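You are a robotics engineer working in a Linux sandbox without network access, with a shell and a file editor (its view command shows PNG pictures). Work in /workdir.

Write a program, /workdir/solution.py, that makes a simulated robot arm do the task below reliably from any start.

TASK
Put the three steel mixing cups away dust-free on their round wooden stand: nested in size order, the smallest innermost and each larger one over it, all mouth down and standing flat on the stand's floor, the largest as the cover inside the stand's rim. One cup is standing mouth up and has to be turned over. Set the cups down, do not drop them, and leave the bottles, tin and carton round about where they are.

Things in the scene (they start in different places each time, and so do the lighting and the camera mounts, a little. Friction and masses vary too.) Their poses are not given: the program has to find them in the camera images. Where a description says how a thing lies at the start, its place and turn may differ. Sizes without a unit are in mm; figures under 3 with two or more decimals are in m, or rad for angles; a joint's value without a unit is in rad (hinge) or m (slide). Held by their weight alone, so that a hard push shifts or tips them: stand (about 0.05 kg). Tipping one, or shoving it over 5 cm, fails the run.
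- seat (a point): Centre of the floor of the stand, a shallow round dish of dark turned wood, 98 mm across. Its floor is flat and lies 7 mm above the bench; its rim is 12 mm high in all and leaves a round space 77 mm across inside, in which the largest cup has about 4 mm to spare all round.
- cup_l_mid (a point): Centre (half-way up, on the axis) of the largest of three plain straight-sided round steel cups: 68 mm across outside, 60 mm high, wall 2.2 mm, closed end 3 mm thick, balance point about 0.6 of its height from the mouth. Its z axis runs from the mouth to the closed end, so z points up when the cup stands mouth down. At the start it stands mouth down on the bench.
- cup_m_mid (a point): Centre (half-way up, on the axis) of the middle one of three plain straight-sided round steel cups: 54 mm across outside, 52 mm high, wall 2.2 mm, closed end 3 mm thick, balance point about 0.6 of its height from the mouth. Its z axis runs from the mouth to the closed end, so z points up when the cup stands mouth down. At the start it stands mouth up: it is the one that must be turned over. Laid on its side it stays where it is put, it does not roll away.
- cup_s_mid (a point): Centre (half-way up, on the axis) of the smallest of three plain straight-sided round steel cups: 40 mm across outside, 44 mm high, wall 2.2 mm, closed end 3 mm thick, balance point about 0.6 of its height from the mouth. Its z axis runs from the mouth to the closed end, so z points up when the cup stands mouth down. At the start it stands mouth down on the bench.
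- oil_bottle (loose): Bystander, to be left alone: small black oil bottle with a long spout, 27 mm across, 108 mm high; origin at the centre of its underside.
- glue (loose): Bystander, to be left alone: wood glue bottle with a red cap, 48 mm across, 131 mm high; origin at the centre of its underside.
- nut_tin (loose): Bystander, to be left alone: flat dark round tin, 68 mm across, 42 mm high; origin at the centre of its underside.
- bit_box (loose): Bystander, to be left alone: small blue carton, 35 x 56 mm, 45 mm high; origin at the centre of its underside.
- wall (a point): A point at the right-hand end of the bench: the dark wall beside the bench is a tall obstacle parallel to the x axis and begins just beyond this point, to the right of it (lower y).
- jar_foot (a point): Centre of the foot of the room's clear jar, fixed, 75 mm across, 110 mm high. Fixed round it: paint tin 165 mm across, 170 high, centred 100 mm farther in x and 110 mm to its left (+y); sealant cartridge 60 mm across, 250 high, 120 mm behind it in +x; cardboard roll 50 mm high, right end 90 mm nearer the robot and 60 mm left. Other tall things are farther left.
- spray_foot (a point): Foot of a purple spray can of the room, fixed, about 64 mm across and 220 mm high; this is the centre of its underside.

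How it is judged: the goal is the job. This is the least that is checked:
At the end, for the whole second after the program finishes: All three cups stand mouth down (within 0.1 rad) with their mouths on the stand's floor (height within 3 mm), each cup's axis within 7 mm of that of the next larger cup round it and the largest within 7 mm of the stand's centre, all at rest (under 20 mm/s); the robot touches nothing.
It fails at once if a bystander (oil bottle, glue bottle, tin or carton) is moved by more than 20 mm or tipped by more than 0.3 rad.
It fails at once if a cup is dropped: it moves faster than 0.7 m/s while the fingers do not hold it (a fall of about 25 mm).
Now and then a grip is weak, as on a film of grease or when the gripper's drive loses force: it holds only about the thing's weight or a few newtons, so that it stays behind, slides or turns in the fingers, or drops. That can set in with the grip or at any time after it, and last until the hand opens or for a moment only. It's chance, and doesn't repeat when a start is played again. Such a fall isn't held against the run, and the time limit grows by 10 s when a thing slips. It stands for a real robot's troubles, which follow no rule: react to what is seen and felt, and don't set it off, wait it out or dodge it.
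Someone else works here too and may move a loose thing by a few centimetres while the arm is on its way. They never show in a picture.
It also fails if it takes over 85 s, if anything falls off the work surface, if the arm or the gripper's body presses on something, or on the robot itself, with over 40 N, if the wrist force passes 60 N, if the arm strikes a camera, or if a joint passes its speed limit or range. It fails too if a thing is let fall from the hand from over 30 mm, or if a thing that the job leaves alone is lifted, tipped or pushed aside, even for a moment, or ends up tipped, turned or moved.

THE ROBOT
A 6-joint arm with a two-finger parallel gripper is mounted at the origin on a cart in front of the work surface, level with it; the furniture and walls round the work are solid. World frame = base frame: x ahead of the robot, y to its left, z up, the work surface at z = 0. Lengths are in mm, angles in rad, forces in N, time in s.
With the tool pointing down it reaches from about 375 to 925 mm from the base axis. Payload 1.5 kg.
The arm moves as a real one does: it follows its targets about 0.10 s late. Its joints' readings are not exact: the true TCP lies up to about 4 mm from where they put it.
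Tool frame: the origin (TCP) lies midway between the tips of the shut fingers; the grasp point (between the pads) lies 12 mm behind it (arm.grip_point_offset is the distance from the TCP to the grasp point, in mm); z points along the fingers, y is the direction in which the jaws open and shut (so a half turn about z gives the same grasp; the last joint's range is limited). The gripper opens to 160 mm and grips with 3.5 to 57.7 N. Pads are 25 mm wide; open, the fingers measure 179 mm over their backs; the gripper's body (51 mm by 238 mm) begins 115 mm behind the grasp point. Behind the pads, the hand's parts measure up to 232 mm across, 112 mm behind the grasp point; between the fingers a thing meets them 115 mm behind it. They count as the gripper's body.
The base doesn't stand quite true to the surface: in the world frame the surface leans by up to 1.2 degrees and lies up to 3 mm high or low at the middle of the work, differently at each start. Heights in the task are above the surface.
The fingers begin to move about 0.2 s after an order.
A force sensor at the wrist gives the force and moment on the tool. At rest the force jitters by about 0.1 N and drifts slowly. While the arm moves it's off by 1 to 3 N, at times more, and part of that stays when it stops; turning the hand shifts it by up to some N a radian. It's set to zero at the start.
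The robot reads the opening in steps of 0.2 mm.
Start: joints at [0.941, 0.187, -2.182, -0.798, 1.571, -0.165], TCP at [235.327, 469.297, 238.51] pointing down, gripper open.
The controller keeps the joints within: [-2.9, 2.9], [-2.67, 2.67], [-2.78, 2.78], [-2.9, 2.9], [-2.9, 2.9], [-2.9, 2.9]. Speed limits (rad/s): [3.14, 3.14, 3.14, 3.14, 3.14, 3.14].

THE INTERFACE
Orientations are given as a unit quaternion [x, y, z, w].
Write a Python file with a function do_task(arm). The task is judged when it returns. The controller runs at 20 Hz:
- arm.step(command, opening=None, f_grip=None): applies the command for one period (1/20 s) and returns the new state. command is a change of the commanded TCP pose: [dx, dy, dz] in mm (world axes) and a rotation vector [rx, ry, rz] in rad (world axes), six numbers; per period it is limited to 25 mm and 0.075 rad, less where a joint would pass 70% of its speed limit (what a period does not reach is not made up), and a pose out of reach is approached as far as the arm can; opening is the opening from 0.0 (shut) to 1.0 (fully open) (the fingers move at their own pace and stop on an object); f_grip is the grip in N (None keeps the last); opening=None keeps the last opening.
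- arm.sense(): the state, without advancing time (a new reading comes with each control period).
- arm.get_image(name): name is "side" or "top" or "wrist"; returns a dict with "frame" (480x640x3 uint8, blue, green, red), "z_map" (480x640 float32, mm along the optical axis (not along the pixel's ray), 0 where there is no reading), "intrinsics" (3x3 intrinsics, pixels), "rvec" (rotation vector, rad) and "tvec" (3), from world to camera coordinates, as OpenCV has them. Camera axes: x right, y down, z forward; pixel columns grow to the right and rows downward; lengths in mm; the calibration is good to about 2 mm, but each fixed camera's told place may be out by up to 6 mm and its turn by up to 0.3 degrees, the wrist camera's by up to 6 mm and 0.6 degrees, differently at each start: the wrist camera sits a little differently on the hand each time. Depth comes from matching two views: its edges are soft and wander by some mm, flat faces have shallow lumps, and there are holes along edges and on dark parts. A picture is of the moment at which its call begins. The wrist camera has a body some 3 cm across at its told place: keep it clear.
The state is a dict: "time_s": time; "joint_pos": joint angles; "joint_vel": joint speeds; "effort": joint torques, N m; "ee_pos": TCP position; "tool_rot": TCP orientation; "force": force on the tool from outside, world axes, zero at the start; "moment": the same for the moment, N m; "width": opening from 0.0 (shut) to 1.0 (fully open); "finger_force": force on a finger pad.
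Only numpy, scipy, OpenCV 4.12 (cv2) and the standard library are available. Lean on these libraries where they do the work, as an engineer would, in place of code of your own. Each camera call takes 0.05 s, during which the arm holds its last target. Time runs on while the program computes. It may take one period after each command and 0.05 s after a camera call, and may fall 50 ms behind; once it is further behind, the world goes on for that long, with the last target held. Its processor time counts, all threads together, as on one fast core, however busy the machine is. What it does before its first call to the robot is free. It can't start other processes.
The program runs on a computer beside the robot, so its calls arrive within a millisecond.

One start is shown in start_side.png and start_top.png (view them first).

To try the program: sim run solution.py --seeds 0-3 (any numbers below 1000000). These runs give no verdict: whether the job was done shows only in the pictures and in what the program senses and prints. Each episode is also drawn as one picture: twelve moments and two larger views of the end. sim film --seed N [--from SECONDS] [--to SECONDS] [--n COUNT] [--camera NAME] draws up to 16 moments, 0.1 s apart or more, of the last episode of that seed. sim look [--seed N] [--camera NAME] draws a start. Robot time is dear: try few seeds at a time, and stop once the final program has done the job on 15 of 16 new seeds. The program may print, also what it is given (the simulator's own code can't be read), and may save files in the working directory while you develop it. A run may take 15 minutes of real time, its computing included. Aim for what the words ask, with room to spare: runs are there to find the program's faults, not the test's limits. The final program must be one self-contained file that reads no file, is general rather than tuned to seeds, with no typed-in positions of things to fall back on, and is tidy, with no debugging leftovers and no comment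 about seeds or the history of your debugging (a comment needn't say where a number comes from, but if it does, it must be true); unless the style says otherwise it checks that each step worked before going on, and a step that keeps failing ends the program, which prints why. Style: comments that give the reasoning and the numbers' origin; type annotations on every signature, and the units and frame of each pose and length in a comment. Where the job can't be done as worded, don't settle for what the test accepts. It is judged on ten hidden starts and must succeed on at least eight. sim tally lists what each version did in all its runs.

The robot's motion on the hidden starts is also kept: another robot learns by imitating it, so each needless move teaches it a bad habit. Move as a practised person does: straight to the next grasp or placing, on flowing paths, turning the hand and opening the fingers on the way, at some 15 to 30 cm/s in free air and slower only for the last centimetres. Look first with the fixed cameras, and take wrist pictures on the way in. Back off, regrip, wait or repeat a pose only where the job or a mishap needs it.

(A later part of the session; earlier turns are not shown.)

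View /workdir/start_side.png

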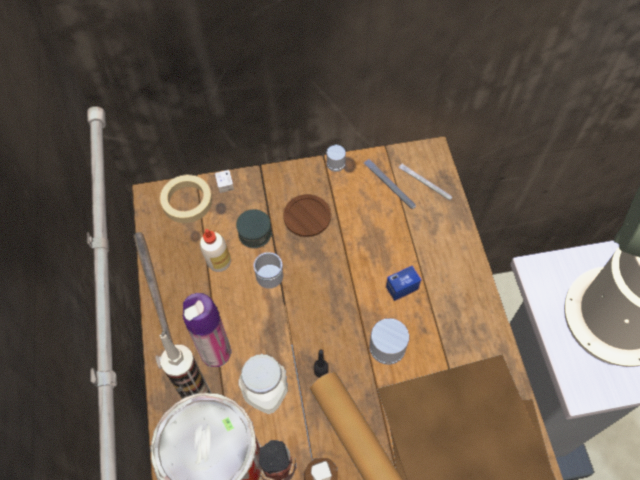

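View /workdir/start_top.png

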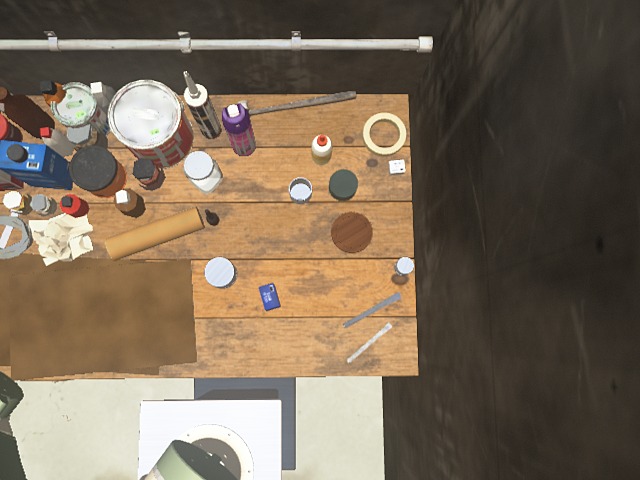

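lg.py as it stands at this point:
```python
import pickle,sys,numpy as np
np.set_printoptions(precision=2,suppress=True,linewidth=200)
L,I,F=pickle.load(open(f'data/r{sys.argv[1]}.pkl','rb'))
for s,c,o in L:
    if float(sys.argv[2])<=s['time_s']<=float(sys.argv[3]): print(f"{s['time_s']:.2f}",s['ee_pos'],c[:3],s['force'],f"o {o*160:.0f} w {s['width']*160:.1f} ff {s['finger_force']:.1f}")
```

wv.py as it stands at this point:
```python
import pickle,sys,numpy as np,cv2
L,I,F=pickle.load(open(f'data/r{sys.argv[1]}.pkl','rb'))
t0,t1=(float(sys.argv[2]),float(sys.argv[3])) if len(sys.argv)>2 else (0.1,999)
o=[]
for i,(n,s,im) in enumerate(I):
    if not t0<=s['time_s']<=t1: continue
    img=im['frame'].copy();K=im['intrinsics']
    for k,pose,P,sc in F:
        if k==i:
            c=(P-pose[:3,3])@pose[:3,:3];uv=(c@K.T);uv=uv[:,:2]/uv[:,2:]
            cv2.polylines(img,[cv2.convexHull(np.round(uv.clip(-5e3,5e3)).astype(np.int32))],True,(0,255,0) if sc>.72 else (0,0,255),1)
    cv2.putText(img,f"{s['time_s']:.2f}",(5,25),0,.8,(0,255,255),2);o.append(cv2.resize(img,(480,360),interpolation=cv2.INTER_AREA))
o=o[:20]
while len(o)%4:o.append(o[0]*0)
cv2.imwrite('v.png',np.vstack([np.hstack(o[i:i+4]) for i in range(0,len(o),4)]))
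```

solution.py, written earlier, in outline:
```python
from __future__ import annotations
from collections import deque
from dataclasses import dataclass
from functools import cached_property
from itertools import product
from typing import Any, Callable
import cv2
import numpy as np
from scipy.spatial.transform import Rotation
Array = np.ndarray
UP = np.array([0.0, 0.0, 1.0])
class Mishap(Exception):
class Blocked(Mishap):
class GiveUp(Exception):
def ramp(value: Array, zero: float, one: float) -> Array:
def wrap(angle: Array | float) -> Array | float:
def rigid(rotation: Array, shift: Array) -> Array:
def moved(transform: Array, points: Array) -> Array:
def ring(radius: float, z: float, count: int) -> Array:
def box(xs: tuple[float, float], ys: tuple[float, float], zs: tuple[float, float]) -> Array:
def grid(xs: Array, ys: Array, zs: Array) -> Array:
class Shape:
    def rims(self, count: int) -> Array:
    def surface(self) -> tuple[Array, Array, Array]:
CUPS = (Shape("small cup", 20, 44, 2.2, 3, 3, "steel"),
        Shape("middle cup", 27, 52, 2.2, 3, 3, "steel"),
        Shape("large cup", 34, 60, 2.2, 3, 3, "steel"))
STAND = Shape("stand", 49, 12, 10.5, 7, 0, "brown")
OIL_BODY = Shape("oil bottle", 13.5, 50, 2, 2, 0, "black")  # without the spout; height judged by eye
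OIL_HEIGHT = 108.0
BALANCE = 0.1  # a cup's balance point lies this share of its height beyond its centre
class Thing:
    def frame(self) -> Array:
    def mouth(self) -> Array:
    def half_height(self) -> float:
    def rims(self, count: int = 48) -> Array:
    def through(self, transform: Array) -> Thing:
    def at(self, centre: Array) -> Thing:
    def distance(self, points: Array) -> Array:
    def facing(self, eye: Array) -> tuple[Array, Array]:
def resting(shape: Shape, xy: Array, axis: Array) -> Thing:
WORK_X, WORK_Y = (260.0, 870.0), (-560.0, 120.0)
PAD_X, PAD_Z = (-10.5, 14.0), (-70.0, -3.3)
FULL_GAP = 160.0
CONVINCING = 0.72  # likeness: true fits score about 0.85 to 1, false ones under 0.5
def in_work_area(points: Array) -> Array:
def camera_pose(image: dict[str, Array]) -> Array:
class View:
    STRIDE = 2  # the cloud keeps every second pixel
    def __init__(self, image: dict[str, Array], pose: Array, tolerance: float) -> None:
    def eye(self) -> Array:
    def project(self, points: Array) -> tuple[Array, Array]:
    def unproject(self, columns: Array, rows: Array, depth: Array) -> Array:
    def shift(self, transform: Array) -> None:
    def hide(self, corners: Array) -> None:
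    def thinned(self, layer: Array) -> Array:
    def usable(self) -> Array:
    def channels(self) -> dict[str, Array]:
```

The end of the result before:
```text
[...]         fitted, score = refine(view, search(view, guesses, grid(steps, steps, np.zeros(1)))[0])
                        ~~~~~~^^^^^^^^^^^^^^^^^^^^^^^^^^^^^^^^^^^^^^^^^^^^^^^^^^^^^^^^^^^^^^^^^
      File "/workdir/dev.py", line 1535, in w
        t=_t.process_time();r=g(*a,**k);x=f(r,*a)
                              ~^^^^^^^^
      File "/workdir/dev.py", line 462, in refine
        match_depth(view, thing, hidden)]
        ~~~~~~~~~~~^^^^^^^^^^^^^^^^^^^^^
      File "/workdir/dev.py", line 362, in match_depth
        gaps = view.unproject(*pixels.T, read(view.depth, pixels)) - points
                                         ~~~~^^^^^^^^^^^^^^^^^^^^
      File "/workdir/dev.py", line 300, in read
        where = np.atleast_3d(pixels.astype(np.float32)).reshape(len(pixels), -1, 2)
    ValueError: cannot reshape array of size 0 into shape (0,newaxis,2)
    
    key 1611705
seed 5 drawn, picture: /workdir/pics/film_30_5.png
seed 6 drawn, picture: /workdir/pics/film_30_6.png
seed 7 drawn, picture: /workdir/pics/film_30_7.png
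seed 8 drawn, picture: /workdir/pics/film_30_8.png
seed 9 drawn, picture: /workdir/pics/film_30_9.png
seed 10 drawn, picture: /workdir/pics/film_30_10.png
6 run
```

```bash
cd /workdir; wc -l p?.py; awk '$1>14.5' data/r1542203.txt; python3 lg.py 1542203 16.9 17.9; echo;  awk '$1>10.5 && $1<17' data/r1599851.txt; python3 lg.py 1599851 11.5 12.6; echo; awk '$1>4 && $1<8 || $1>12.5 && $1<16' data/r1615505.txt; python3 lg.py 1615505 4.3 5.4;python3 lg.py 1615505 12.7 13.9;  tail -22 data/r1611705.txt; python3 wv.py 1542203 14 20; cp v.png v2.png; python3 wv.py 1599851 10 17
```

View /workdir/v2.png

View /workdir/v.png

```text
  527 p1.py
  523 p2.py
  466 p3.py
 1516 total
15.48 pick gap 53.3 ff 22.0 load [-4.4  -0.   -8.18] -45.2 trk [ 1.48  0.27 -0.42] [120ms]
15.48 plan_route 39 3 11 to [ 548.98 -214.2    34.35    1.31    0.79] [23ms]
15.93 refine middle cup [ 394.93 -223.94   42.42] [0.26 0.97 0.04] 1.00 [16ms]
15.93 look lvl -2.0 tcp [ 393.92 -229.69   34.72] load [-0.92 -0.52 -9.6 ] [ 0.71  0.   -0.71] -45.0 [38ms]
15.93 refine stand [ 546.74 -221.46    5.81] [-0.  0. -1.] 0.96 [12ms]
16.93 refine middle cup [ 501.91 -221.93  101.35] [0.11 0.38 0.92] 0.99 [12ms]
16.93 look lvl 0.6 tcp [ 503.37 -217.69   92.49] load [-0.91 -0.4  -9.88] [ 0.71  0.   -0.71] -45.0 [49ms]
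16.93 refine stand [ 545.8  -223.52    6.12] [ 0. -0. -1.] 1.00 [12ms]
16.93 steer True [-0.26 -2.42 -3.57  0.   -0.  ] [24ms]
17.58 note *** middle cup the hand met something [0ms]
17.78 refine middle cup [ 544.73 -223.34   73.01] [-0.    0.02  1.  ] 1.00 [24ms]
17.78 look lvl -0.2 tcp [ 547.05 -216.39   66.54] load [-0.64 -0.47 -9.74] [ 0.71 -0.01 -0.7 ] -45.6 [42ms]
17.78 plan_route 22 3 11 to [ 550.47 -217.69   30.77    1.05    0.8 ] [16ms]
18.33 refine middle cup [ 548.88 -224.4   102.4 ] [-0.    0.02  1.  ] 1.00 [20ms]
18.33 look lvl 0.1 tcp [ 551.58 -217.49   95.95] load [-0.69 -0.48 -9.79] [ 0.72 -0.01 -0.69] -46.0 [41ms]
18.33 refine stand [ 545.8  -223.52    6.12] [ 0.  0. -1.] 0.00 [12ms]
18.33 refine stand [ 545.8  -223.52    6.12] [ 0.  0. -1.] 0.00 [8ms]
18.33 steer False [0.06 0.09 0.04 0.   0.01] [22ms]
18.33 note *** middle cup it has shifted in the fingers, or its place has changed [0ms]
18.33 plan_route 17 0 11 to [ 550.53 -217.6    30.81    1.05    0.8 ] [16ms]
18.68 refine middle cup [ 545.82 -223.45  108.44] [0.   0.01 1.  ] 1.00 [20ms]
18.68 look lvl 0.5 tcp [ 549.65 -217.01  102.04] load [-0.7  -0.44 -9.82] [ 0.72 -0.01 -0.69] -46.1 [55ms]
18.68 refine stand [ 545.8  -223.52    6.12] [ 0.  0. -1.] 0.00 [12ms]
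18.68 refine stand [ 545.8  -223.52    6.12] [ 0.  0. -1.] 0.00 [12ms]
18.68 steer False [-0.    0.06  0.01  0.    0.  ] [28ms]
18.68 note *** middle cup it has shifted in the fingers, or its place has changed [0ms]
18.68 plan_route 17 0 11 to [ 550.53 -217.54   30.82    1.05    0.81] [16ms]
19.03 refine middle cup [ 546.58 -223.9   108.07] [-0.02  0.    1.  ] 1.00 [28ms]
19.03 look lvl 0.5 tcp [ 550.69 -217.63  101.69] load [-0.62 -0.43 -9.81] [ 0.71 -0.02 -0.7 ] -45.5 [64ms]
19.03 refine stand [ 545.8  -223.52    6.12] [ 0.  0. -1.] 0.00 [16ms]
19.03 refine stand [ 545.8  -223.52    6.12] [ 0.  0. -1.] 0.00 [12ms]
19.03 steer False [-0.07 -0.11 -0.13  0.   -0.01] [28ms]
19.03 note *** middle cup it has shifted in the fingers, or its place has changed [0ms]
19.03 plan_route 17 0 11 to [ 550.46 -217.65   30.69    1.05    0.79] [20ms]
19.38 refine middle cup [ 546.81 -224.24  108.17] [-0.02 -0.01  1.  ] 1.00 [22ms]
19.38 look lvl 0.5 tcp [ 550.93 -218.03  101.86] load [-0.63 -0.46 -9.74] [ 0.71 -0.01 -0.7 ] -45.3 [60ms]
19.38 refine stand [ 545.8  -223.52    6.12] [ 0.  0. -1.] 0.00 [12ms]
19.38 refine stand [ 545.8  -223.52    6.12] [ 0.  0. -1.] 0.00 [12ms]
19.38 steer False [-0.02 -0.08  0.03  0.   -0.  ] [24ms]
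19.38 note *** middle cup it has shifted in the fingers, or its place has changed [0ms]
16.93 [ 502.41 -219.73   98.16] [3.36 0.36 0.6 ] [-0.16  1.03 -0.95] o 0 w 53.3 ff 22.0
17.03 [ 510.96 -223.94  100.34] [3.36 0.36 0.6 ] [ 0.02 -3.92 -0.99] o 0 w 53.3 ff 22.0
17.08 [ 513.38 -220.09  100.77] [6.61 0.68 0.54] [0.08 1.   0.53] o 0 w 53.3 ff 22.0
17.13 [ 516.32 -214.44  100.31] [ 6.21  0.54 -0.45] [-0.58  4.69  0.65] o 0 w 53.3 ff 22.0
17.18 [ 520.74 -213.52   99.58] [ 5.43  0.32 -1.66] [-0.24  0.68  0.64] o 0 w 53.3 ff 22.0
17.23 [ 527.4  -215.44   99.38] [ 4.3   0.1  -2.91] [ 0.56 -1.72  0.73] o 0 w 53.3 ff 22.0
17.28 [ 533.97 -217.36   98.23] [ 3.   -0.06 -3.99] [ 1.88 -2.63  0.35] o 0 w 53.3 ff 22.0
17.33 [ 538.23 -218.5    94.97] [ 1.78 -0.14 -4.75] [ 1.14 -1.61 -0.3 ] o 0 w 53.3 ff 22.0
17.38 [ 540.54 -218.69   90.17] [ 0.84 -0.12 -5.13] [-0.13 -1.98 -0.41] o 0 w 53.3 ff 22.0
17.43 [ 541.72 -218.21   84.77] [ 0.29 -0.03 -5.23] [-0.37 -1.77 -1.11] o 0 w 53.3 ff 22.0
17.48 [ 542.45 -217.3    79.5 ] [ 0.09  0.07 -5.2 ] [-0.64 -1.62 -2.74] o 0 w 53.3 ff 22.0
17.53 [ 544.55 -216.09   75.62] [ 0.05  0.11 -5.17] [-2.67  0.49  8.69] o 0 w 53.3 ff 22.0
17.58 [ 549.62 -218.26   74.42] [ 0.05  0.11 -5.17] [ 1.32 -3.28 14.  ] o 0 w 53.3 ff 22.0
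17.63 [ 553.82 -220.01   72.78] [-0.1  -0.22 10.35] [ 5.98 -5.42 18.35] o 0 w 53.3 ff 22.0
17.68 [ 551.48 -219.47   70.41] [0. 0. 0.] [ -5.12 -11.55  11.83] o 0 w 53.3 ff 22.2
17.73 [ 547.38 -217.82   71.19] [0. 0. 0.] [-1.26  1.25  5.07] o 0 w 53.6 ff 21.9
17.78 [ 546.34 -217.88   71.89] [0. 0. 0.] [0.77 0.16 0.23] o 0 w 53.3 ff 21.9
17.88 [ 545.81 -217.73   72.08] [-0.   -0.    0.12] [-0.09 -0.66  0.22] o 0 w 53.3 ff 21.9

11.21 refine middle cup [ 387.1  -287.2    94.52] [-0.85 -0.44 -0.29] 1.00 [12ms]
11.21 look lvl 1.2 tcp [ 382.13 -290.32   82.04] load [ -0.86  -0.5  -13.75] [-0.7   0.01  0.71] 135.4 [31ms]
11.21 steer True [ 0.21 -0.46 -1.76  0.   -0.01] [20ms]
12.16 touch_down True cup [ 345.42 -289.31   26.57] h -0.5 push [-0.9   5.14  9.38] [20ms]
12.51 look lvl 1.0 tcp [ 337.99 -294.57   16.18]  [19ms]
12.51 refine middle cup [ 347.83 -293.97   26.87] [-0.86 -0.51 -0.01] 0.72 [8ms]
12.51 refine middle cup [ 347.79 -293.98   26.87] [-0.86 -0.51 -0.  ] 0.71 [8ms]
12.51 refine middle cup [ 344.73 -303.44   21.85] [ 0.63  0.77 -0.09] 0.08 [8ms]
12.51 note *** middle cup it is not where it was set down [0ms]
13.06 look lvl 1.0 tcp [ 337.42 -294.31   15.76]  [20ms]
13.06 refine stand [ 455.11 -286.39    6.03] [-0.  0. -1.] 1.00 [12ms]
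13.06 refine middle cup [ 345.67 -290.38   26.74] [-0.86 -0.5  -0.  ] 0.67 [12ms]
13.06 refine middle cup [ 345.54 -290.5    26.67] [-0.86 -0.5  -0.01] 0.67 [12ms]
13.06 refine middle cup [ 344.1  -291.08   24.43] [ 0.86  0.5  -0.11] 0.08 [12ms]
13.06 refine middle cup [ 345.56 -290.39   26.75] [-0.87 -0.5  -0.  ] 0.69 [12ms]
13.06 refine middle cup [ 392.63 -289.76   70.02] [ 0.19 -0.22 -0.96] 0.00 [10ms]
13.06 refine middle cup [ 392.66 -287.74   69.2 ] [ 0.19 -0.1  -0.98] 0.10 [8ms]
14.61 look lvl 0.2 tcp [ 336.38 -294.68  221.65]  [33ms]
14.61 refine stand [ 455.11 -286.39    6.03] [ 0.  0. -1.] 0.00 [16ms]
14.61 refine stand [ 455.11 -286.39    6.03] [ 0.  0. -1.] 0.00 [12ms]
14.61 refine middle cup [ 346.35 -290.38   26.58] [-0.86 -0.5  -0.01] 0.94 [16ms]
14.61 refine small cup [ 456.42 -287.68   28.67] [0. 0. 1.] 0.00 [12ms]
14.61 refine small cup [ 456.42 -287.68   28.67] [0. 0. 1.] 0.00 [12ms]
14.61 refine small cup [ 455.11 -286.39   26.  ] [0. 0. 1.] 0.00 [12ms]
14.61 refine small cup [ 455.11 -286.39   26.  ] [0. 0. 1.] 0.00 [12ms]
14.61 best_grasp [ 349.18 -288.73   18.09    0.53    0.79] None -0.26 5.5 [68ms]
14.61 plan_route 38 0 12 to [ 349.18 -288.73   18.09    0.53    0.79] [36ms]
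16.39 look lvl 2.3 tcp [ 359.3  -292.03   94.22]  [24ms]
16.39 refine middle cup [ 346.16 -293.93   26.03] [-0.86 -0.5  -0.01] 1.00 [12ms]
16.39 steer True [-0.18 -3.55 -0.55 -0.    0.  ] [28ms]
11.51 [ 349.33 -290.9    60.45] [-3.3  -0.17 -7.35] [ 1.48  0.81 -0.5 ] o 0 w 53.6 ff 22.0
11.56 [ 343.5  -289.99   52.  ] [-1.87 -0.15 -6.82] [ 1.01  1.76 -0.65] o 0 w 53.6 ff 22.0
11.61 [ 339.55 -289.53   44.07] [-0.88 -0.12 -5.86] [ 0.25  2.14 -0.6 ] o 0 w 53.6 ff 22.0
11.66 [ 337.27 -289.46   37.02] [-0.34 -0.08 -4.64] [ 0.68  0.63 -2.06] o 0 w 53.6 ff 22.0
11.71 [ 336.28 -289.78   31.33] [-0.1  -0.04 -3.38] [-0.61  0.58 -1.89] o 0 w 53.6 ff 22.0
11.76 [ 335.89 -290.42   27.12] [-0.03 -0.02 -2.29] [ 0.13  1.4  -0.85] o 0 w 53.6 ff 22.0
11.81 [ 336.04 -291.33   24.31] [-0.02 -0.   -1.52] [ 0.09  0.16 -0.57] o 0 w 53.6 ff 22.0
11.86 [ 336.63 -292.27   22.67] [-0.01 -0.   -1.05] [ 0.12  0.4  -1.16] o 0 w 53.6 ff 22.0
11.91 [ 337.3  -292.9    21.69] [-0.01 -0.   -0.8 ] [ 0.31  0.11 -0.89] o 0 w 53.6 ff 22.0
11.96 [ 337.71 -293.4    21.05] [-0.01 -0.   -0.73] [ 0.5   0.87 -0.68] o 0 w 53.6 ff 22.0
12.01 [ 337.94 -293.76   20.51] [-0.01 -0.   -0.73] [ 0.12  0.61 -0.61] o 0 w 53.6 ff 22.0
12.06 [ 338.08 -293.91   19.88] [-0.01 -0.   -0.73] [ 0.73  0.39 -1.13] o 0 w 53.6 ff 22.0
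12.11 [ 338.06 -294.02   19.14] [-0.01 -0.   -0.71] [ 0.11  0.98 -0.46] o 0 w 53.6 ff 22.0
12.16 [ 337.93 -294.29   18.56] [-0.01 -0.   -0.66] [-0.78  5.54  8.7 ] o 0 w 53.6 ff 22.0
12.21 [ 337.97 -294.6    18.5 ] [0.01 0.   1.38] [-0.93  8.63 16.01] o 80 w 53.6 ff 22.0
12.26 [ 337.97 -294.6    18.5 ] [0. 0. 0.] [-0.96  7.67 14.54] o 80 w 53.6 ff 22.0
12.31 [ 337.97 -294.6    18.52] [0. 0. 0.] [-0.86  7.07 11.43] o 80 w 53.6 ff 22.0
12.36 [ 338.05 -294.74   18.57] [0. 0. 0.] [-0.64  4.65  8.4 ] o 80 w 53.6 ff 22.0
12.41 [ 338.12 -294.66   18.24] [0. 0. 0.] [0.44 0.03 0.05] o 80 w 58.1 ff 0.0
12.46 [ 337.97 -294.59   18.25] [0. 0. 0.] [0.11 0.7  0.54] o 80 w 66.2 ff 0.0
12.51 [ 338.19 -294.52   18.28] [0. 0. 0.] [0.61 0.84 0.45] o 80 w 74.5 ff 0.0

5.28 refine small cup [482.63 -39.15  21.79] [-0. -0.  1.] 0.97 [16ms]
5.28 look lvl 3.1 tcp [484.4  -39.96  10.52] load [ -1.92  -0.32 -11.27] [-0.  0. -1.] 0.0 [31ms]
5.28 touch_down True cup [482.63 -39.15  21.79] h 0.1 push [ 0.29 -0.29  0.04] [60ms]
5.28 note *** small cup the grip was weak, so it was put back [0ms]
6.18 look lvl 3.1 tcp [484.4  -39.99  10.57]  [18ms]
6.18 refine stand [ 516.31 -287.71    6.  ] [ 0.  0. -1.] 0.00 [8ms]
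6.18 refine stand [ 516.31 -287.71    6.  ] [ 0.  0. -1.] 0.00 [12ms]
6.18 refine small cup [482.64 -39.16  21.57] [ 0. -0.  1.] 0.98 [10ms]
6.18 best_grasp [482.64 -39.16  13.97  -0.26   0.  ] None -0.26 1.2 [52ms]
6.93 pick gap 39.4 ff 22.0 load [-0.17 -0.   -7.4 ] -0.0 trk [ 0.15 -0.11  0.2 ] [74ms]
6.93 plan_route 31 3 4 to [ 516.48 -287.76   25.6    -0.26    0.  ] [18ms]
7.38 refine small cup [481.36 -39.51  40.76] [-0.03 -0.    1.  ] 0.97 [16ms]
7.38 look lvl 2.8 tcp [482.08 -39.89  33.21] load [-0.81 -0.18 -7.55] [-0.03  0.01 -1.  ] 1.8 [56ms]
7.38 refine stand [ 516.31 -287.71    6.  ] [ 0.  0. -1.] 0.00 [12ms]
7.38 refine stand [ 516.31 -287.71    6.  ] [ 0.  0. -1.] 0.00 [8ms]
12.54 pick gap 53.3 ff 22.0 load [  0.08  -0.   -12.02] 135.0 trk [ 0.13 -0.19  0.23] [351ms]
12.54 plan_route 32 3 3 to [ 388.95 -265.68   22.56    0.79   -0.79] [16ms]
13.79 refine middle cup [ 581.49 -179.61   25.87] [ 0.  0. -1.] 1.00 [20ms]
13.79 look lvl 4.1 tcp [ 588.82 -172.89   13.11] load [  2.    -0.45 -16.05] [-0.7  -0.    0.71] 135.2 [55ms]
13.79 touch_down True cup [ 581.49 -179.61   25.87] h 0.4 push [-0.34  0.36 -0.39] [89ms]
13.79 note *** middle cup the grip was weak, so it was put back [0ms]
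14.69 look lvl 4.1 tcp [ 589.14 -173.36   13.04]  [37ms]
14.69 refine stand [ 520.98 -285.83    5.85] [ 0.  0. -1.] 0.00 [16ms]
14.69 refine stand [ 520.98 -285.83    5.85] [ 0.  0. -1.] 0.00 [14ms]
14.69 refine middle cup [ 581.64 -179.51   25.63] [ 0.02  0.01 -1.  ] 0.94 [12ms]
14.69 refine small cup [ 522.47 -285.55   28.24] [0. 0. 1.] 0.00 [12ms]
14.69 refine small cup [ 522.47 -285.55   28.24] [0. 0. 1.] 0.00 [11ms]
14.69 refine small cup [672.39   0.72  23.19] [-0.1  -0.02 -0.99] 0.36 [12ms]
14.69 refine small cup [ 520.98 -285.83   26.  ] [0. 0. 1.] 0.00 [12ms]
14.69 refine small cup [ 520.98 -285.83   26.  ] [0. 0. 1.] 0.00 [12ms]
14.69 best_grasp [ 587.64 -173.51   16.51    0.79    0.79] [ 395.   -259.63] 0.79 10.0 [254ms]
15.92 pick gap 53.3 ff 22.0 load [  0.11  -0.   -12.42] 135.0 trk [0.25 0.06 0.26] [281ms]
15.92 plan_route 32 3 3 to [ 388.74 -265.9    22.3     0.79   -0.79] [16ms]
4.33 [486.27 -40.7   29.13] [0. 0. 0.] [ 1.32 -0.19  0.49] o 0 w 39.4 ff 12.8
4.38 [485.63 -40.76  28.84] [-0.    0.   -0.04] [ 0.72 -0.89 -0.5 ] o 0 w 39.4 ff 12.8
4.43 [485.   -40.38  28.24] [-0.    0.01 -0.17] [ 0.53  0.16 -1.44] o 0 w 39.4 ff 12.8
4.48 [485.01 -40.42  28.13] [-0.    0.02 -0.4 ] [ 0.49 -0.12 -0.69] o 0 w 39.4 ff 12.8
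4.53 [484.7  -40.42  27.55] [-0.    0.03 -0.66] [ 0.13 -0.64 -0.77] o 0 w 39.4 ff 12.8
4.58 [484.13 -40.16  26.67] [-0.01  0.04 -0.89] [ 0.35 -0.2  -1.01] o 0 w 39.4 ff 12.8
4.63 [484.12 -40.17  25.89] [-0.01  0.04 -1.02] [ 1.06 -0.25 -1.23] o 0 w 39.4 ff 12.8
4.68 [484.   -40.23  24.92] [-0.01  0.04 -1.03] [ 0.69 -0.5  -1.07] o 0 w 39.4 ff 12.8
4.73 [483.62 -40.03  23.65] [-0.01  0.03 -0.95] [ 0.31  0.54 -0.9 ] o 0 w 39.4 ff 12.8
4.78 [483.41 -40.    22.44] [-0.    0.02 -0.83] [-0.48 -0.64 -1.3 ] o 0 w 39.4 ff 12.8
4.83 [483.51 -40.08  21.47] [-0.    0.01 -0.75] [ 0.19 -0.32 -1.5 ] o 0 w 39.4 ff 12.8
4.88 [483.72 -40.08  20.7 ] [-0.    0.01 -0.73] [-0.1   0.32 -1.52] o 0 w 39.4 ff 12.8
4.93 [484.07 -40.22  20.23] [-0.    0.01 -0.73] [-0.67 -0.14  0.78] o 0 w 39.4 ff 12.8
4.98 [484.47 -40.32  19.78] [-0.    0.01 -0.73] [-0.24 -0.31  1.09] o 0 w 39.4 ff 12.8
5.03 [484.67 -40.37  19.2 ] [-0.    0.01 -0.71] [0.33 0.02 1.15] o 0 w 39.4 ff 12.8
5.08 [484.76 -40.38  18.53] [-0.    0.01 -0.66] [0.41 0.33 1.08] o 0 w 39.4 ff 12.8
5.13 [484.73 -40.37  17.8 ] [-0.    0.01 -0.57] [ 0.76 -0.39  1.31] o 0 w 39.4 ff 12.8
5.18 [484.65 -40.34  17.09] [-0.    0.01 -0.44] [ 0.73 -0.63  1.54] o 0 w 39.4 ff 12.8
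5.23 [484.55 -40.3   16.48] [-0.    0.01 -0.29] [ 0.6  -0.37  1.16] o 0 w 39.4 ff 12.8
5.28 [484.47 -40.28  16.01] [-0.    0.   -0.16] [ 0.62 -0.42  1.14] o 0 w 39.4 ff 12.8
5.38 [484.4  -40.25  15.59] [ 0.   -0.01  0.45] [ 0.68 -0.28  0.92] o 66 w 39.4 ff 12.8
12.74 [ 589.33 -174.05   21.35] [-0.05 -0.07  2.37] [-0.17 -0.4  -1.88] o 0 w 53.3 ff 7.2
12.79 [ 589.38 -174.02   22.84] [-0.  0. -0.] [-0.13 -0.87 -0.88] o 0 w 53.6 ff 4.3
12.84 [ 589.77 -174.07   25.01] [0. 0. 0.] [-0.61  0.33  0.03] o 0 w 53.6 ff 4.0
12.89 [ 590.05 -174.27   26.05] [0. 0. 0.] [-0.1  -0.35 -0.14] o 0 w 53.6 ff 4.0
12.94 [ 589.96 -174.33   26.1 ] [ 0.    0.   -0.01] [ 0.09 -0.62 -0.3 ] o 0 w 53.6 ff 4.0
12.99 [ 589.94 -174.31   26.02] [ 0.    0.   -0.04] [ 0.08 -0.93 -0.25] o 0 w 53.6 ff 4.0
13.04 [ 589.94 -174.31   26.02] [ 0.01  0.01 -0.11] [ 0.29 -0.82 -0.41] o 0 w 53.6 ff 4.0
13.09 [ 589.94 -174.31   26.02] [ 0.01  0.01 -0.22] [ 0.33 -0.83 -0.13] o 0 w 53.6 ff 4.0
13.14 [ 589.94 -174.28   25.93] [ 0.01  0.01 -0.35] [ 0.35 -0.98  0.17] o 0 w 53.6 ff 4.0
13.19 [ 589.79 -174.16   25.5 ] [ 0.01  0.01 -0.49] [ 0.26 -1.15 -0.2 ] o 0 w 53.6 ff 4.0
13.24 [ 589.42 -173.88   24.71] [ 0.01  0.01 -0.61] [ 0.4  -1.15 -0.18] o 0 w 53.6 ff 4.0
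13.29 [ 589.05 -173.5    23.76] [ 0.    0.01 -0.69] [ 0.01 -0.93 -0.27] o 0 w 53.6 ff 4.0
13.34 [ 588.81 -173.25   22.89] [-0.    0.01 -0.72] [ 0.32 -0.86 -0.02] o 0 w 53.6 ff 4.0
13.39 [ 588.79 -173.25   22.11] [-0.    0.01 -0.73] [-0.14 -1.23  0.26] o 0 w 53.6 ff 4.0
13.44 [ 588.8  -173.24   21.31] [-0.    0.01 -0.73] [ 0.06 -0.9   0.31] o 0 w 53.6 ff 4.0
13.49 [ 588.82 -173.22   20.52] [-0.    0.01 -0.73] [-0.16 -1.08  0.29] o 0 w 53.6 ff 4.0
13.54 [ 588.82 -173.22   19.75] [-0.    0.01 -0.71] [-0.73 -0.62  0.38] o 0 w 53.6 ff 4.0
13.59 [ 588.82 -173.2    19.  ] [-0.    0.01 -0.66] [-0.94 -0.06  0.33] o 0 w 53.6 ff 4.0
13.64 [ 588.82 -173.18   18.31] [-0.    0.01 -0.57] [-0.96 -0.06  0.06] o 0 w 53.6 ff 4.0
13.69 [ 588.82 -173.17   17.66] [-0.    0.01 -0.44] [-1.04 -0.33 -0.21] o 0 w 53.6 ff 4.0
13.74 [ 588.84 -173.19   17.13] [-0.    0.01 -0.29] [-0.73 -0.47  0.07] o 0 w 53.6 ff 4.0
13.79 [ 588.89 -173.24   16.78] [-0.    0.   -0.16] [-1.07 -0.26 -0.08] o 0 w 53.6 ff 4.0
13.89 [ 589.02 -173.37   16.53] [ 0.   -0.01  0.44] [-0.91 -0.07  0.01] o 80 w 53.6 ff 4.0
7.63 place off [1.8, 122.3, 198.4] [462ms]
7.63 best_grasp [464.22 -89.92  16.51   1.57  -0.79] [420.    -1.16] 1.83 12.9 [263ms]
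7.63 plan_route 36 7 12 to [464.22 -89.92  16.51   1.57  -0.79] [47ms]
8.93 look lvl -2.1 tcp [496.68 -80.68  98.58]  [37ms]
8.93 refine middle cup [466.3  -85.88  26.41] [ 0. -0. -1.] 0.98 [16ms]
8.93 steer True [ 2.09 -4.45  0.    0.    0.  ] [28ms]
10.23 pick gap 53.8 ff 22.0 load [ -0.47  -0.   -12.5 ] -135.0 trk [ 0.87 -0.02  0.72] [510ms]
10.23 plan_route 31 3 3 to [417.63   7.7   22.5    1.83   0.79] [20ms]
10.68 refine middle cup [464.59 -82.19  41.61] [-0.02  0.04 -1.  ] 1.00 [24ms]
10.68 look lvl -2.3 tcp [464.9  -89.48  32.78] load [ -0.53  -0.25 -11.44] [ 0.7  -0.01  0.71] -135.4 [63ms]
11.68 refine middle cup [427.4  -23.75  64.74] [-0.19  0.9  -0.4 ] 1.00 [20ms]
11.68 look lvl -2.0 tcp [426.82 -18.9   53.9 ] load [ -0.47  -0.47 -11.87] [ 0.7  -0.    0.71] -135.3 [43ms]
11.68 steer True [ 0.56 -0.27  0.49  0.    0.  ] [24ms]
12.58 touch_down True cup [419.65  -0.89  27.07] h 0.1 push [-4.84 -2.3  16.34] [24ms]
12.93 look lvl -2.4 tcp [418.54   7.33  19.28]  [34ms]
12.93 refine middle cup [415.17  -1.9   27.18] [-0.26  0.96 -0.02] 1.00 [12ms]
12.93 place off [1.8, 176.5, 198.4] [353ms]
12.93 best_grasp [416.54  -6.91  21.18   1.84  -1.05] None 1.05 6.8 [68ms]
15.08 pick gap 53.3 ff 22.0 load [-3.63 -0.   -7.64] -30.2 trk [ 0.59  0.59 -0.98] [157ms]
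15.08 plan_route 42 3 11 to [587.96 -48.73  32.5    1.05   0.53] [20ms]
15.53 refine middle cup [416.49  -1.89  42.44] [-0.24  0.97  0.02] 1.00 [20ms]
15.53 look lvl -3.5 tcp [418.29  -7.21  36.26] load [-2.23 -0.47 -8.03] [ 0.51  0.   -0.86] -30.9 [57ms]
```

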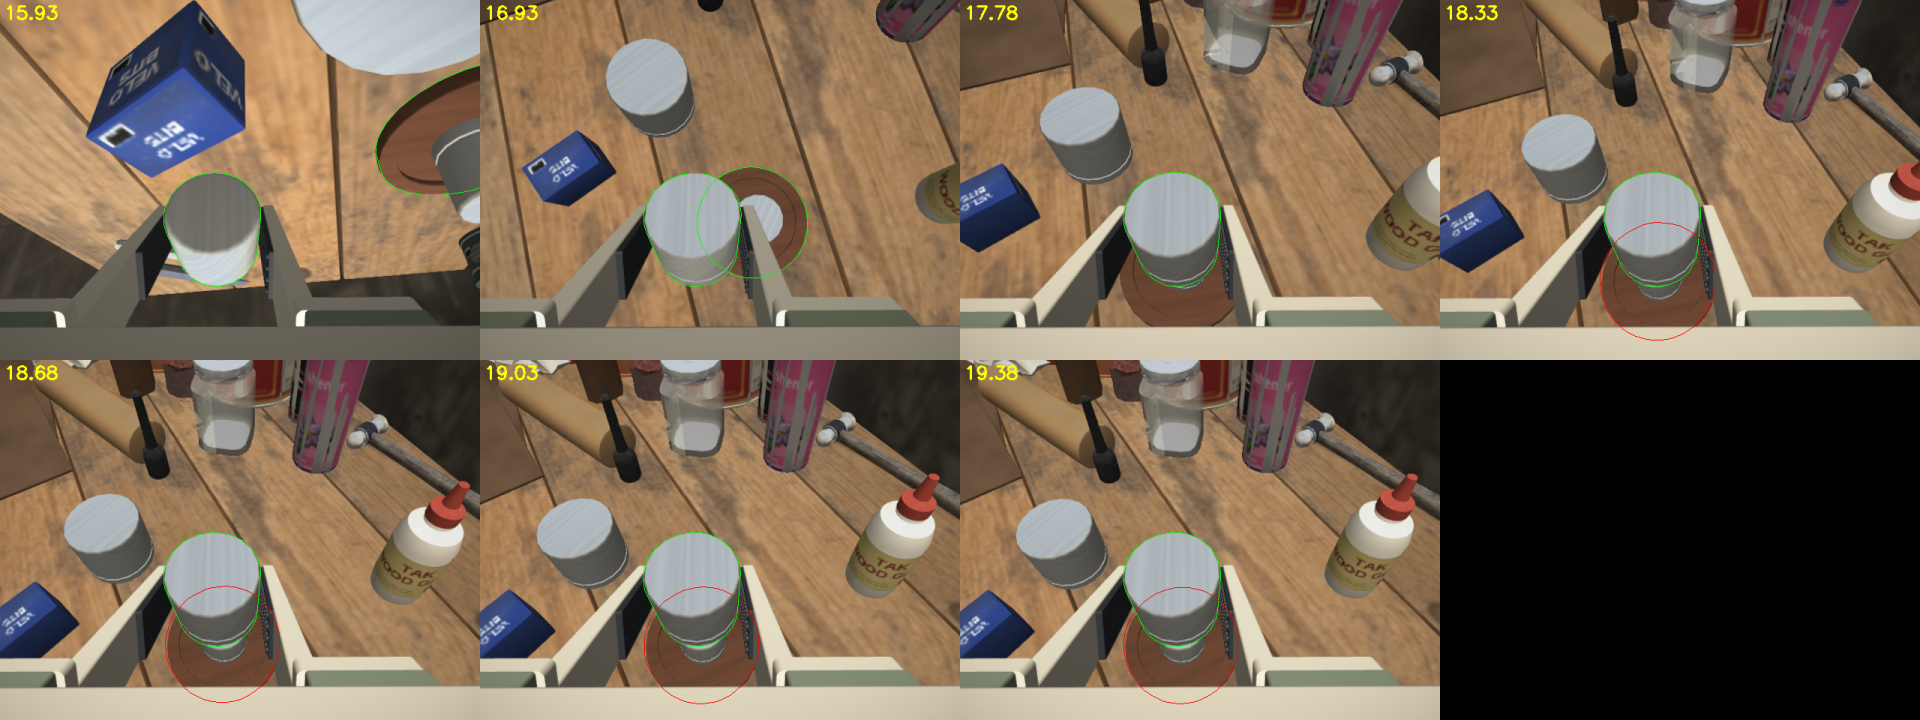

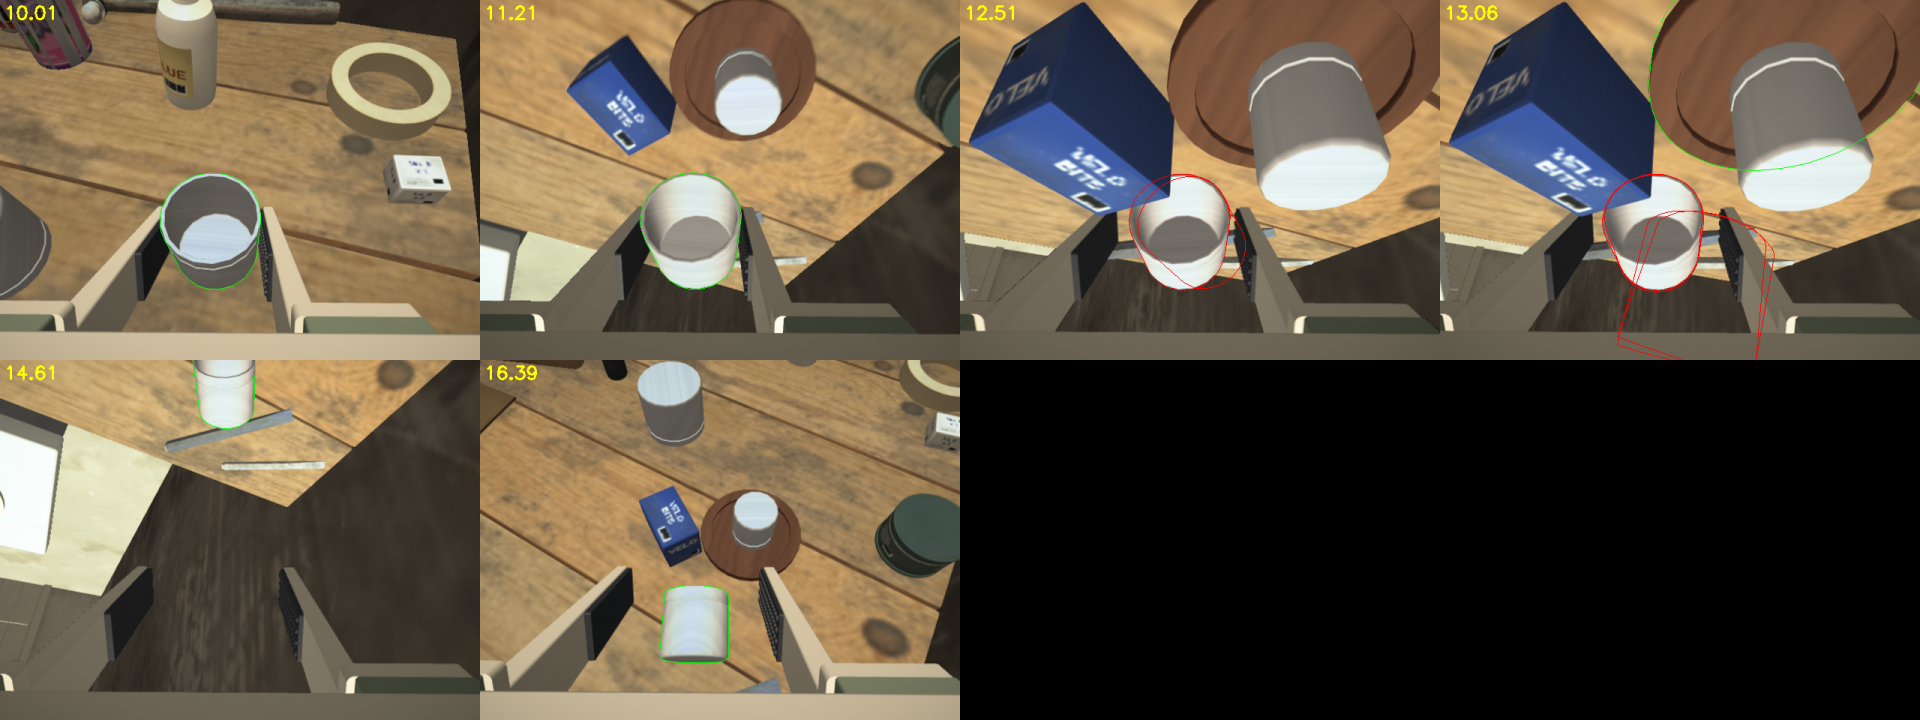

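```bash
cd /workdir; cat > dyn.py <<'E'
from solution import *
import pickle,sys
from scipy.optimize import least_squares
np.set_printoptions(precision=1,suppress=True,linewidth=200)
def fk(q):
    R=lambda a,t:Rotation.from_rotvec(np.outer(t,np.eye(3)[a]))
    R1=R(2,q[:,0]);R4=R1*R(1,q[:,1]-q[:,2]+q[:,3]);R5=R4*R(2,q[:,4])
    p=R1.apply([0,86.33,339.56])+(R1*R(1,q[:,1])).apply([0,0,420.47])+(R1*R(1,q[:,1]-q[:,2])).apply([0,0,333.94])+R4.apply([0,0,206.47])+R5.apply([0,-275.17,0])
    return p,R5*R(1,-q[:,5])*Rotation.from_matrix([[0,-1,0],[0,0,-1],[1,0,0]])
def load(key):
    L,I,F=pickle.load(open(f'data/r{key}.pkl','rb'));T=hand_frame(START_POSE);p=T[:3,3];R=Rotation.from_matrix(T[:3,:3]);P=[];Rs=[]
    for s,c,o in L: p=p+c[:3];R=Rotation.from_rotvec(c[3:])*R;P.append(p);Rs.append(R)
    P=np.array(P);Rs=Rotation.concatenate(Rs);qm=np.array([s['joint_pos'] for s,_,_ in L]);q=qm.copy()
    def e(q): a,b=fk(q);return np.c_[a-P,(b*Rs.inv()).as_rotvec()]
    for _ in range(5):
        e0=e(q);J=np.stack([(e(q+1e-6*np.eye(6)[k])-e0)/1e-6 for k in range(6)],-1);q=q-np.linalg.solve(J,e0[...,None])[...,0]
    return np.array([s['time_s'] for s,_,_ in L]),P,q,qm,np.array([s['ee_pos'] for s,_,_ in L])
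if __name__=='__main__':
  t,P,q,qm,pm=load(sys.argv[1])
  # command k is reached at t[k]; delayed command
  for d in (0.05,0.075,0.1):
    qd=np.stack([np.interp(t-d,t,q[:,k]) for k in range(6)],1);print(d,(np.std(qm-qd,0)*1e3))
  qd=np.stack([np.interp(t-.075,t,q[:,k]) for k in range(6)],1);pd=np.stack([np.interp(t-.075,t,P[:,k]) for k in range(3)],1);v=np.gradient(qd,t,axis=0)
  for i in np.flatnonzero((t>float(sys.argv[2]))&(t<float(sys.argv[3]))): print(f'{t[i]:.2f}','err mrad',(qm-qd)[i]*1e3,'v',v[i]*100,'tcp',(pm-pd)[i])
E
python3 dyn.py 1542203 15.4 17.6; python3 dyn.py 1599851 10.8 12.3
```

```text
0.05 [16.8 13.8 13.4 24.5 22.7 15.1]
0.075 [ 6.5  5.9  6.8 10.2 10.5  5.7]
0.1 [4.1 3.2 3.4 7.6 6.2 4.6]
15.43 err mrad [ 0.5 -0.1  3.1  0.2  3.8 -0.3] v [-0.  0.  0. -0.  0. -0.] tcp [ 1.8  0.4 -0.6]
15.48 err mrad [ 0.  -0.3  2.5  0.1  3.5 -0.1] v [-0.  0.  0. -0.  0. -0.] tcp [ 1.5  0.3 -0.4]
15.53 err mrad [-0.2 -0.3  1.8  0.3  3.  -0.1] v [-0.  -0.2 -0.1  0.1  0.  -0. ] tcp [ 1.   0.2 -0.4]
15.58 err mrad [-0.3 -0.2  1.3  0.4  2.7 -0.1] v [-0.  -1.2 -0.5  0.6  0.  -0. ] tcp [ 0.7  0.2 -0.4]
15.63 err mrad [-0.4  0.2  1.   0.6  2.3 -0.1] v [-0.1 -3.8 -1.7  2.1  0.  -0.1] tcp [ 0.4  0.2 -0.6]
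15.68 err mrad [-0.4  1.   1.   0.6  2.  -0. ] v [-0.2 -8.8 -3.8  4.7  0.3 -0.3] tcp [ 0.1  0.2 -0.9]
15.73 err mrad [-0.3  2.2  1.2  0.5  1.8  0.2] v [ -0.9 -16.3  -6.6   8.9   2.   -1.2] tcp [-0.1  0.3 -1.3]
15.78 err mrad [-0.   3.7  1.4  0.2  0.9  0.3] v [ -3.  -26.8  -9.5  15.1   7.5  -3.7] tcp [-0.5  0.3 -1.8]
15.83 err mrad [ 0.6  5.6  1.4 -0.2  1.1  0.2] v [ -7.4 -40.5 -11.7  24.   19.1  -8.7] tcp [-0.7  0.7 -2.6]
15.88 err mrad [ 1.8  8.1  1.3 -1.2  0.4  0.5] v [-14.3 -56.8 -12.2  35.9  37.6 -16.4] tcp [-1.1  1.3 -3.3]
15.93 err mrad [ 3.5 11.3  1.  -3.1 -2.2  1.9] v [-17.6 -59.2  -9.7  39.6  46.4 -19.7] tcp [-1.5  1.7 -3.9]
16.03 err mrad [  3.2   5.6  -0.  -12.1 -15.7   5.5] v [-11.  -30.7  -2.7  22.9  28.6 -11.7] tcp [ 0.1 -2.1  2.8]
16.08 err mrad [ 2.9  4.2 -0.2 -6.4 -5.8  2.5] v [-17.  -42.6  -1.1  35.   43.7 -17.4] tcp [0.2 0.  0.5]
16.13 err mrad [ 5.1 10.3 -1.8  0.1  1.   1. ] v [-36.2 -83.9   1.6  74.4  91.6 -35.7] tcp [-2.4  3.6 -5.2]
16.18 err mrad [ 8.3 19.1 -3.4 -5.8 -9.2  4.2] v [ -49.6 -106.4    8.   104.   123.7  -47.1] tcp [-4.5  3.6 -6.7]
16.23 err mrad [  9.5  19.5  -5.8 -12.3 -16.1   6.1] v [ -54.1 -105.7   16.   117.2  132.4  -49.2] tcp [-5.   2.7 -5.2]
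16.28 err mrad [  9.9  16.9  -7.5 -16.  -19.3   7.1] v [ -56.2 -100.2   23.5  126.1  135.6  -49.5] tcp [-4.6  2.  -3.6]
16.33 err mrad [  9.6  13.5  -8.9 -18.3 -21.7   7.5] v [-56.8 -92.3  30.3 132.  135.7 -49.2] tcp [-4.4  1.1 -2. ]
16.38 err mrad [  9.2  10.6 -10.2 -19.6 -22.7   7.6] v [-56.6 -83.3  36.4 136.1 134.7 -48.8] tcp [-4.3  0.7 -1.2]
16.43 err mrad [  8.9   8.2 -11.6 -20.3 -23.3   7.5] v [-55.9 -74.   42.1 139.3 133.3 -48.6] tcp [-4.5  0.5 -0.8]
16.48 err mrad [  8.6   6.3 -13.  -20.8 -23.8   7.5] v [-54.9 -64.3  47.3 141.6 131.6 -48.8] tcp [-4.9  0.4 -0.7]
16.53 err mrad [  8.3   4.6 -14.3 -21.2 -24.1   7.5] v [-53.4 -54.4  52.1 143.1 129.7 -49.1] tcp [-5.2  0.5 -0.8]
16.58 err mrad [  8.    2.9 -15.4 -21.5 -24.5   7.5] v [-51.7 -44.4  56.6 144.  127.5 -49.7] tcp [-5.5  0.5 -0.9]
16.63 err mrad [  7.7   1.3 -16.5 -21.8 -24.7   7.5] v [-49.7 -34.5  60.8 144.5 125.2 -50.6] tcp [-5.7  0.6 -1. ]
16.68 err mrad [  7.3  -0.2 -17.4 -22.  -24.9   7.6] v [-47.4 -24.8  64.6 145.  122.7 -51.7] tcp [-5.9  0.7 -1.2]
16.73 err mrad [  7.   -1.6 -18.3 -22.1 -25.1   7.7] v [-44.9 -15.5  68.2 145.5 120.1 -53.1] tcp [-6.2  0.8 -1.4]
16.78 err mrad [  6.5  -2.9 -19.1 -22.3 -25.3   7.9] v [-42.3  -6.7  71.7 146.2 117.4 -54.8] tcp [-6.4  0.9 -1.6]
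16.83 err mrad [  6.1  -4.  -19.9 -22.5 -25.4   8.1] v [-39.5   1.7  75.1 147.3 114.6 -56.9] tcp [-6.6  1.  -1.8]
16.88 err mrad [  5.6  -5.4 -20.7 -22.5 -25.5   8.3] v [-36.7   9.8  78.4 148.7 111.8 -59.3] tcp [-6.9  1.1 -2. ]
16.93 err mrad [  5.2  -7.2 -21.8 -24.3 -26.8   9.8] v [-29.5  13.2  69.  127.9  93.7 -52.3] tcp [-7.   0.8 -1.7]
17.03 err mrad [  0.3  -6.2 -15.8 -25.  -29.1  11.3] v [-11.1   8.5  30.   53.8  37.7 -22.9] tcp [-6.  -4.2 -1.1]
17.08 err mrad [  0.9  -6.3 -15.  -15.9 -18.    5.2] v [-12.5  13.4  38.   66.5  45.  -29.3] tcp [-5.2 -0.5 -1. ]
17.13 err mrad [  3.7  -7.9 -19.7 -10.5 -12.8   2.8] v [-21.4  28.4  70.5 120.7  80.1 -54.9] tcp [-6.4  4.7 -1.9]
17.18 err mrad [  4.9 -10.5 -26.  -18.  -21.3   7.5] v [-23.1  39.3  84.2 140.   90.7 -66.3] tcp [-8.4  5.  -2.6]
17.23 err mrad [  3.6 -11.4 -24.3 -21.6 -23.7   9.7] v [-18.4  42.8  76.4 121.1  76.8 -61.1] tcp [-7.6  2.7 -1.8]
17.28 err mrad [  2.3 -11.3 -20.3 -22.4 -22.5  10.3] v [-13.5  42.6  62.8  92.9  59.4 -51. ] tcp [-5.9  0.5 -0.7]
17.33 err mrad [  0.9 -10.1 -16.8 -19.5 -21.1   9.8] v [ -9.   39.   45.2  59.3  40.9 -37.5] tcp [-5.3 -0.6 -0.5]
17.38 err mrad [ -0.3  -8.2 -13.9 -14.3 -19.1   8.2] v [ -5.3  33.6  27.3  26.6  24.3 -23.3] tcp [-5.3 -0.7 -0.9]
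17.43 err mrad [ -0.9  -6.3 -11.7  -8.7 -16.4   6.1] v [ -2.5  28.3  12.6   0.7  11.8 -11.6] tcp [-5.5 -0.1 -1.4]
17.48 err mrad [ -1.1  -5.  -10.   -3.3 -12.5   3.7] v [ -0.8  24.5   3.3 -15.2   4.3  -4.2] tcp [-5.3  0.9 -1.5]
17.53 err mrad [-1.1 -4.6 -8.7  0.4 -2.4  0.7] v [  0.   22.6  -0.8 -22.2   1.1  -0.7] tcp [-3.4  2.1 -0.1]
17.58 err mrad [-1.2 -6.6 -3.9 -2.7  7.7 -1.6] v [  0.3  22.1  -1.7 -23.9   0.3   0.3] tcp [ 1.6 -0.2  3.9]
0.05 [11.8 13.9 13.7 24.6 18.  19.9]
0.075 [4.9 5.9 6.8 9.9 8.3 7.5]
0.1 [2.6 3.5 3.1 6.6 5.1 6.3]
10.81 err mrad [ -4.9   0.2  -7.5 -18.9  22.3  -1.1] v [  33.3  -32.8   13.7  106.2 -117.4   12.2] tcp [3.1 1.9 1.3]
10.86 err mrad [ -5.   -1.   -7.6 -17.8  22.7  -1.7] v [  33.6  -24.2   13.2   98.9 -116.7   16.1] tcp [3.1 2.1 1.2]
10.91 err mrad [ -5.   -2.2  -7.6 -16.8  23.1  -2.3] v [  33.8  -16.2   12.3   92.1 -115.7   20. ] tcp [3.1 2.3 1.1]
10.96 err mrad [ -5.   -3.3  -7.5 -15.8  23.5  -2.9] v [  33.7   -8.5   11.1   85.7 -114.7   23.8] tcp [3.  2.4 1. ]
11.01 err mrad [ -4.9  -4.3  -7.3 -14.9  23.8  -3.4] v [  33.3   -1.     9.6   79.7 -113.5   27.7] tcp [3.  2.6 1. ]
11.06 err mrad [ -4.8  -5.5  -7.  -14.   24.2  -4. ] v [  32.8    6.5    8.    73.9 -112.2   31.7] tcp [3.  2.7 1. ]
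11.11 err mrad [ -4.7  -7.4  -6.9 -13.2  24.4  -4.6] v [  32.    14.2    6.5   68.1 -110.5   35.8] tcp [3.1 2.7 1.4]
11.16 err mrad [ -4.4  -9.2  -6.3 -12.9  24.7  -5.2] v [  30.7   22.4    5.    61.6 -107.8   39.7] tcp [3.5 2.5 1.9]
11.21 err mrad [ -4.3 -10.7  -6.  -12.5  25.9  -6.7] v [ 25.1  24.2   3.4  47.8 -89.2  35.8] tcp [3.8 2.7 2.2]
11.31 err mrad [-1.3 -7.4 -8.  -5.6 28.7 -8.2] v [  9.4  13.1   1.1  16.5 -34.4  15.7] tcp [ 1.2  6.7 -1.4]
11.36 err mrad [-1.1 -6.9 -6.6 -4.9 17.6 -4.2] v [ 10.2  18.6   1.2  16.3 -38.5  19.2] tcp [ 0.6  4.  -0. ]
11.41 err mrad [ -1.9 -10.4  -4.   -8.2  11.4  -2.6] v [ 16.8  37.2   2.2  23.  -64.   33.8] tcp [2.6 0.5 3.2]
11.46 err mrad [ -2.7 -14.4  -3.6  -9.2  18.4  -5.6] v [ 17.1  48.3   3.1  17.6 -66.5  37.4] tcp [4.2 0.9 4.1]
11.51 err mrad [ -2.1 -14.4  -5.1  -5.3  20.8  -6.5] v [ 12.5  49.3   3.9   4.  -49.8  30.2] tcp [2.7 2.7 3. ]
11.56 err mrad [ -1.3 -12.9  -6.3  -2.1  19.8  -6.2] v [  8.3  47.    4.5  -7.6 -33.8  21.9] tcp [1.1 3.8 1.9]
11.61 err mrad [ -0.5 -11.1  -6.6   1.4  17.7  -5.3] v [  5.   42.1   4.6 -15.4 -20.5  14.1] tcp [-0.3  4.4  1. ]
11.66 err mrad [ 0.  -9.  -6.5  3.2 15.5 -4. ] v [  2.7  35.2   4.2 -18.8 -11.    8. ] tcp [-1.2  4.6  0.3]
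11.71 err mrad [ 0.2 -7.1 -6.   3.7 13.4 -2.9] v [  1.2  27.5   3.4 -18.3  -5.1   3.9] tcp [-1.6  4.4 -0.1]
11.76 err mrad [ 0.3 -5.4 -5.3  3.5 10.6 -1.8] v [  0.4  20.    2.3 -15.4  -1.9   1.5] tcp [-1.7  3.8 -0.3]
11.81 err mrad [ 0.2 -4.  -4.2  3.   7.9 -1.1] v [  0.1  13.7   1.4 -11.7  -0.5   0.4] tcp [-1.5  2.9 -0.3]
11.86 err mrad [ 0.1 -3.3 -2.9  2.   5.7 -0.7] v [-0.   9.1  0.8 -8.2 -0.1  0. ] tcp [-0.9  2.  -0. ]
11.91 err mrad [ 0.3 -3.  -1.9  1.2  4.5 -0.4] v [-0.   6.3  0.5 -5.8 -0.  -0. ] tcp [-0.2  1.4  0.3]
11.96 err mrad [ 0.3 -3.  -1.3  0.7  3.5 -0.3] v [-0.   4.8  0.4 -4.4 -0.  -0. ] tcp [0.2 0.9 0.6]
12.01 err mrad [ 0.2 -3.1 -0.9  0.4  2.7 -0.2] v [-0.   4.3  0.4 -3.9 -0.  -0. ] tcp [0.4 0.5 0.8]
12.06 err mrad [ 0.3 -3.  -0.7  0.3  2.2 -0.2] v [-0.   4.2  0.4 -3.8 -0.  -0. ] tcp [0.6 0.4 0.9]
12.11 err mrad [ 0.3 -2.8 -0.5  0.4  1.8 -0.1] v [-0.   4.1  0.4 -3.8 -0.  -0. ] tcp [0.6 0.3 0.9]
12.16 err mrad [ 0.4 -2.6 -0.5  0.5  0.3 -0.7] v [-0.   4.   0.4 -3.6 -0.  -0. ] tcp [0.4 0.  1. ]
12.21 err mrad [ 1.1 -3.4 -0.9  0.8 -2.2 -1.1] v [-0.   0.9  0.1 -0.9 -0.  -0. ] tcp [ 0.5 -0.3  1.6]
12.26 err mrad [ 1.1 -2.3 -0.8 -0.2 -2.4 -1. ] v [ 0.  -3.  -0.3  2.7  0.   0. ] tcp [ 0.5 -0.3  1.3]
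```

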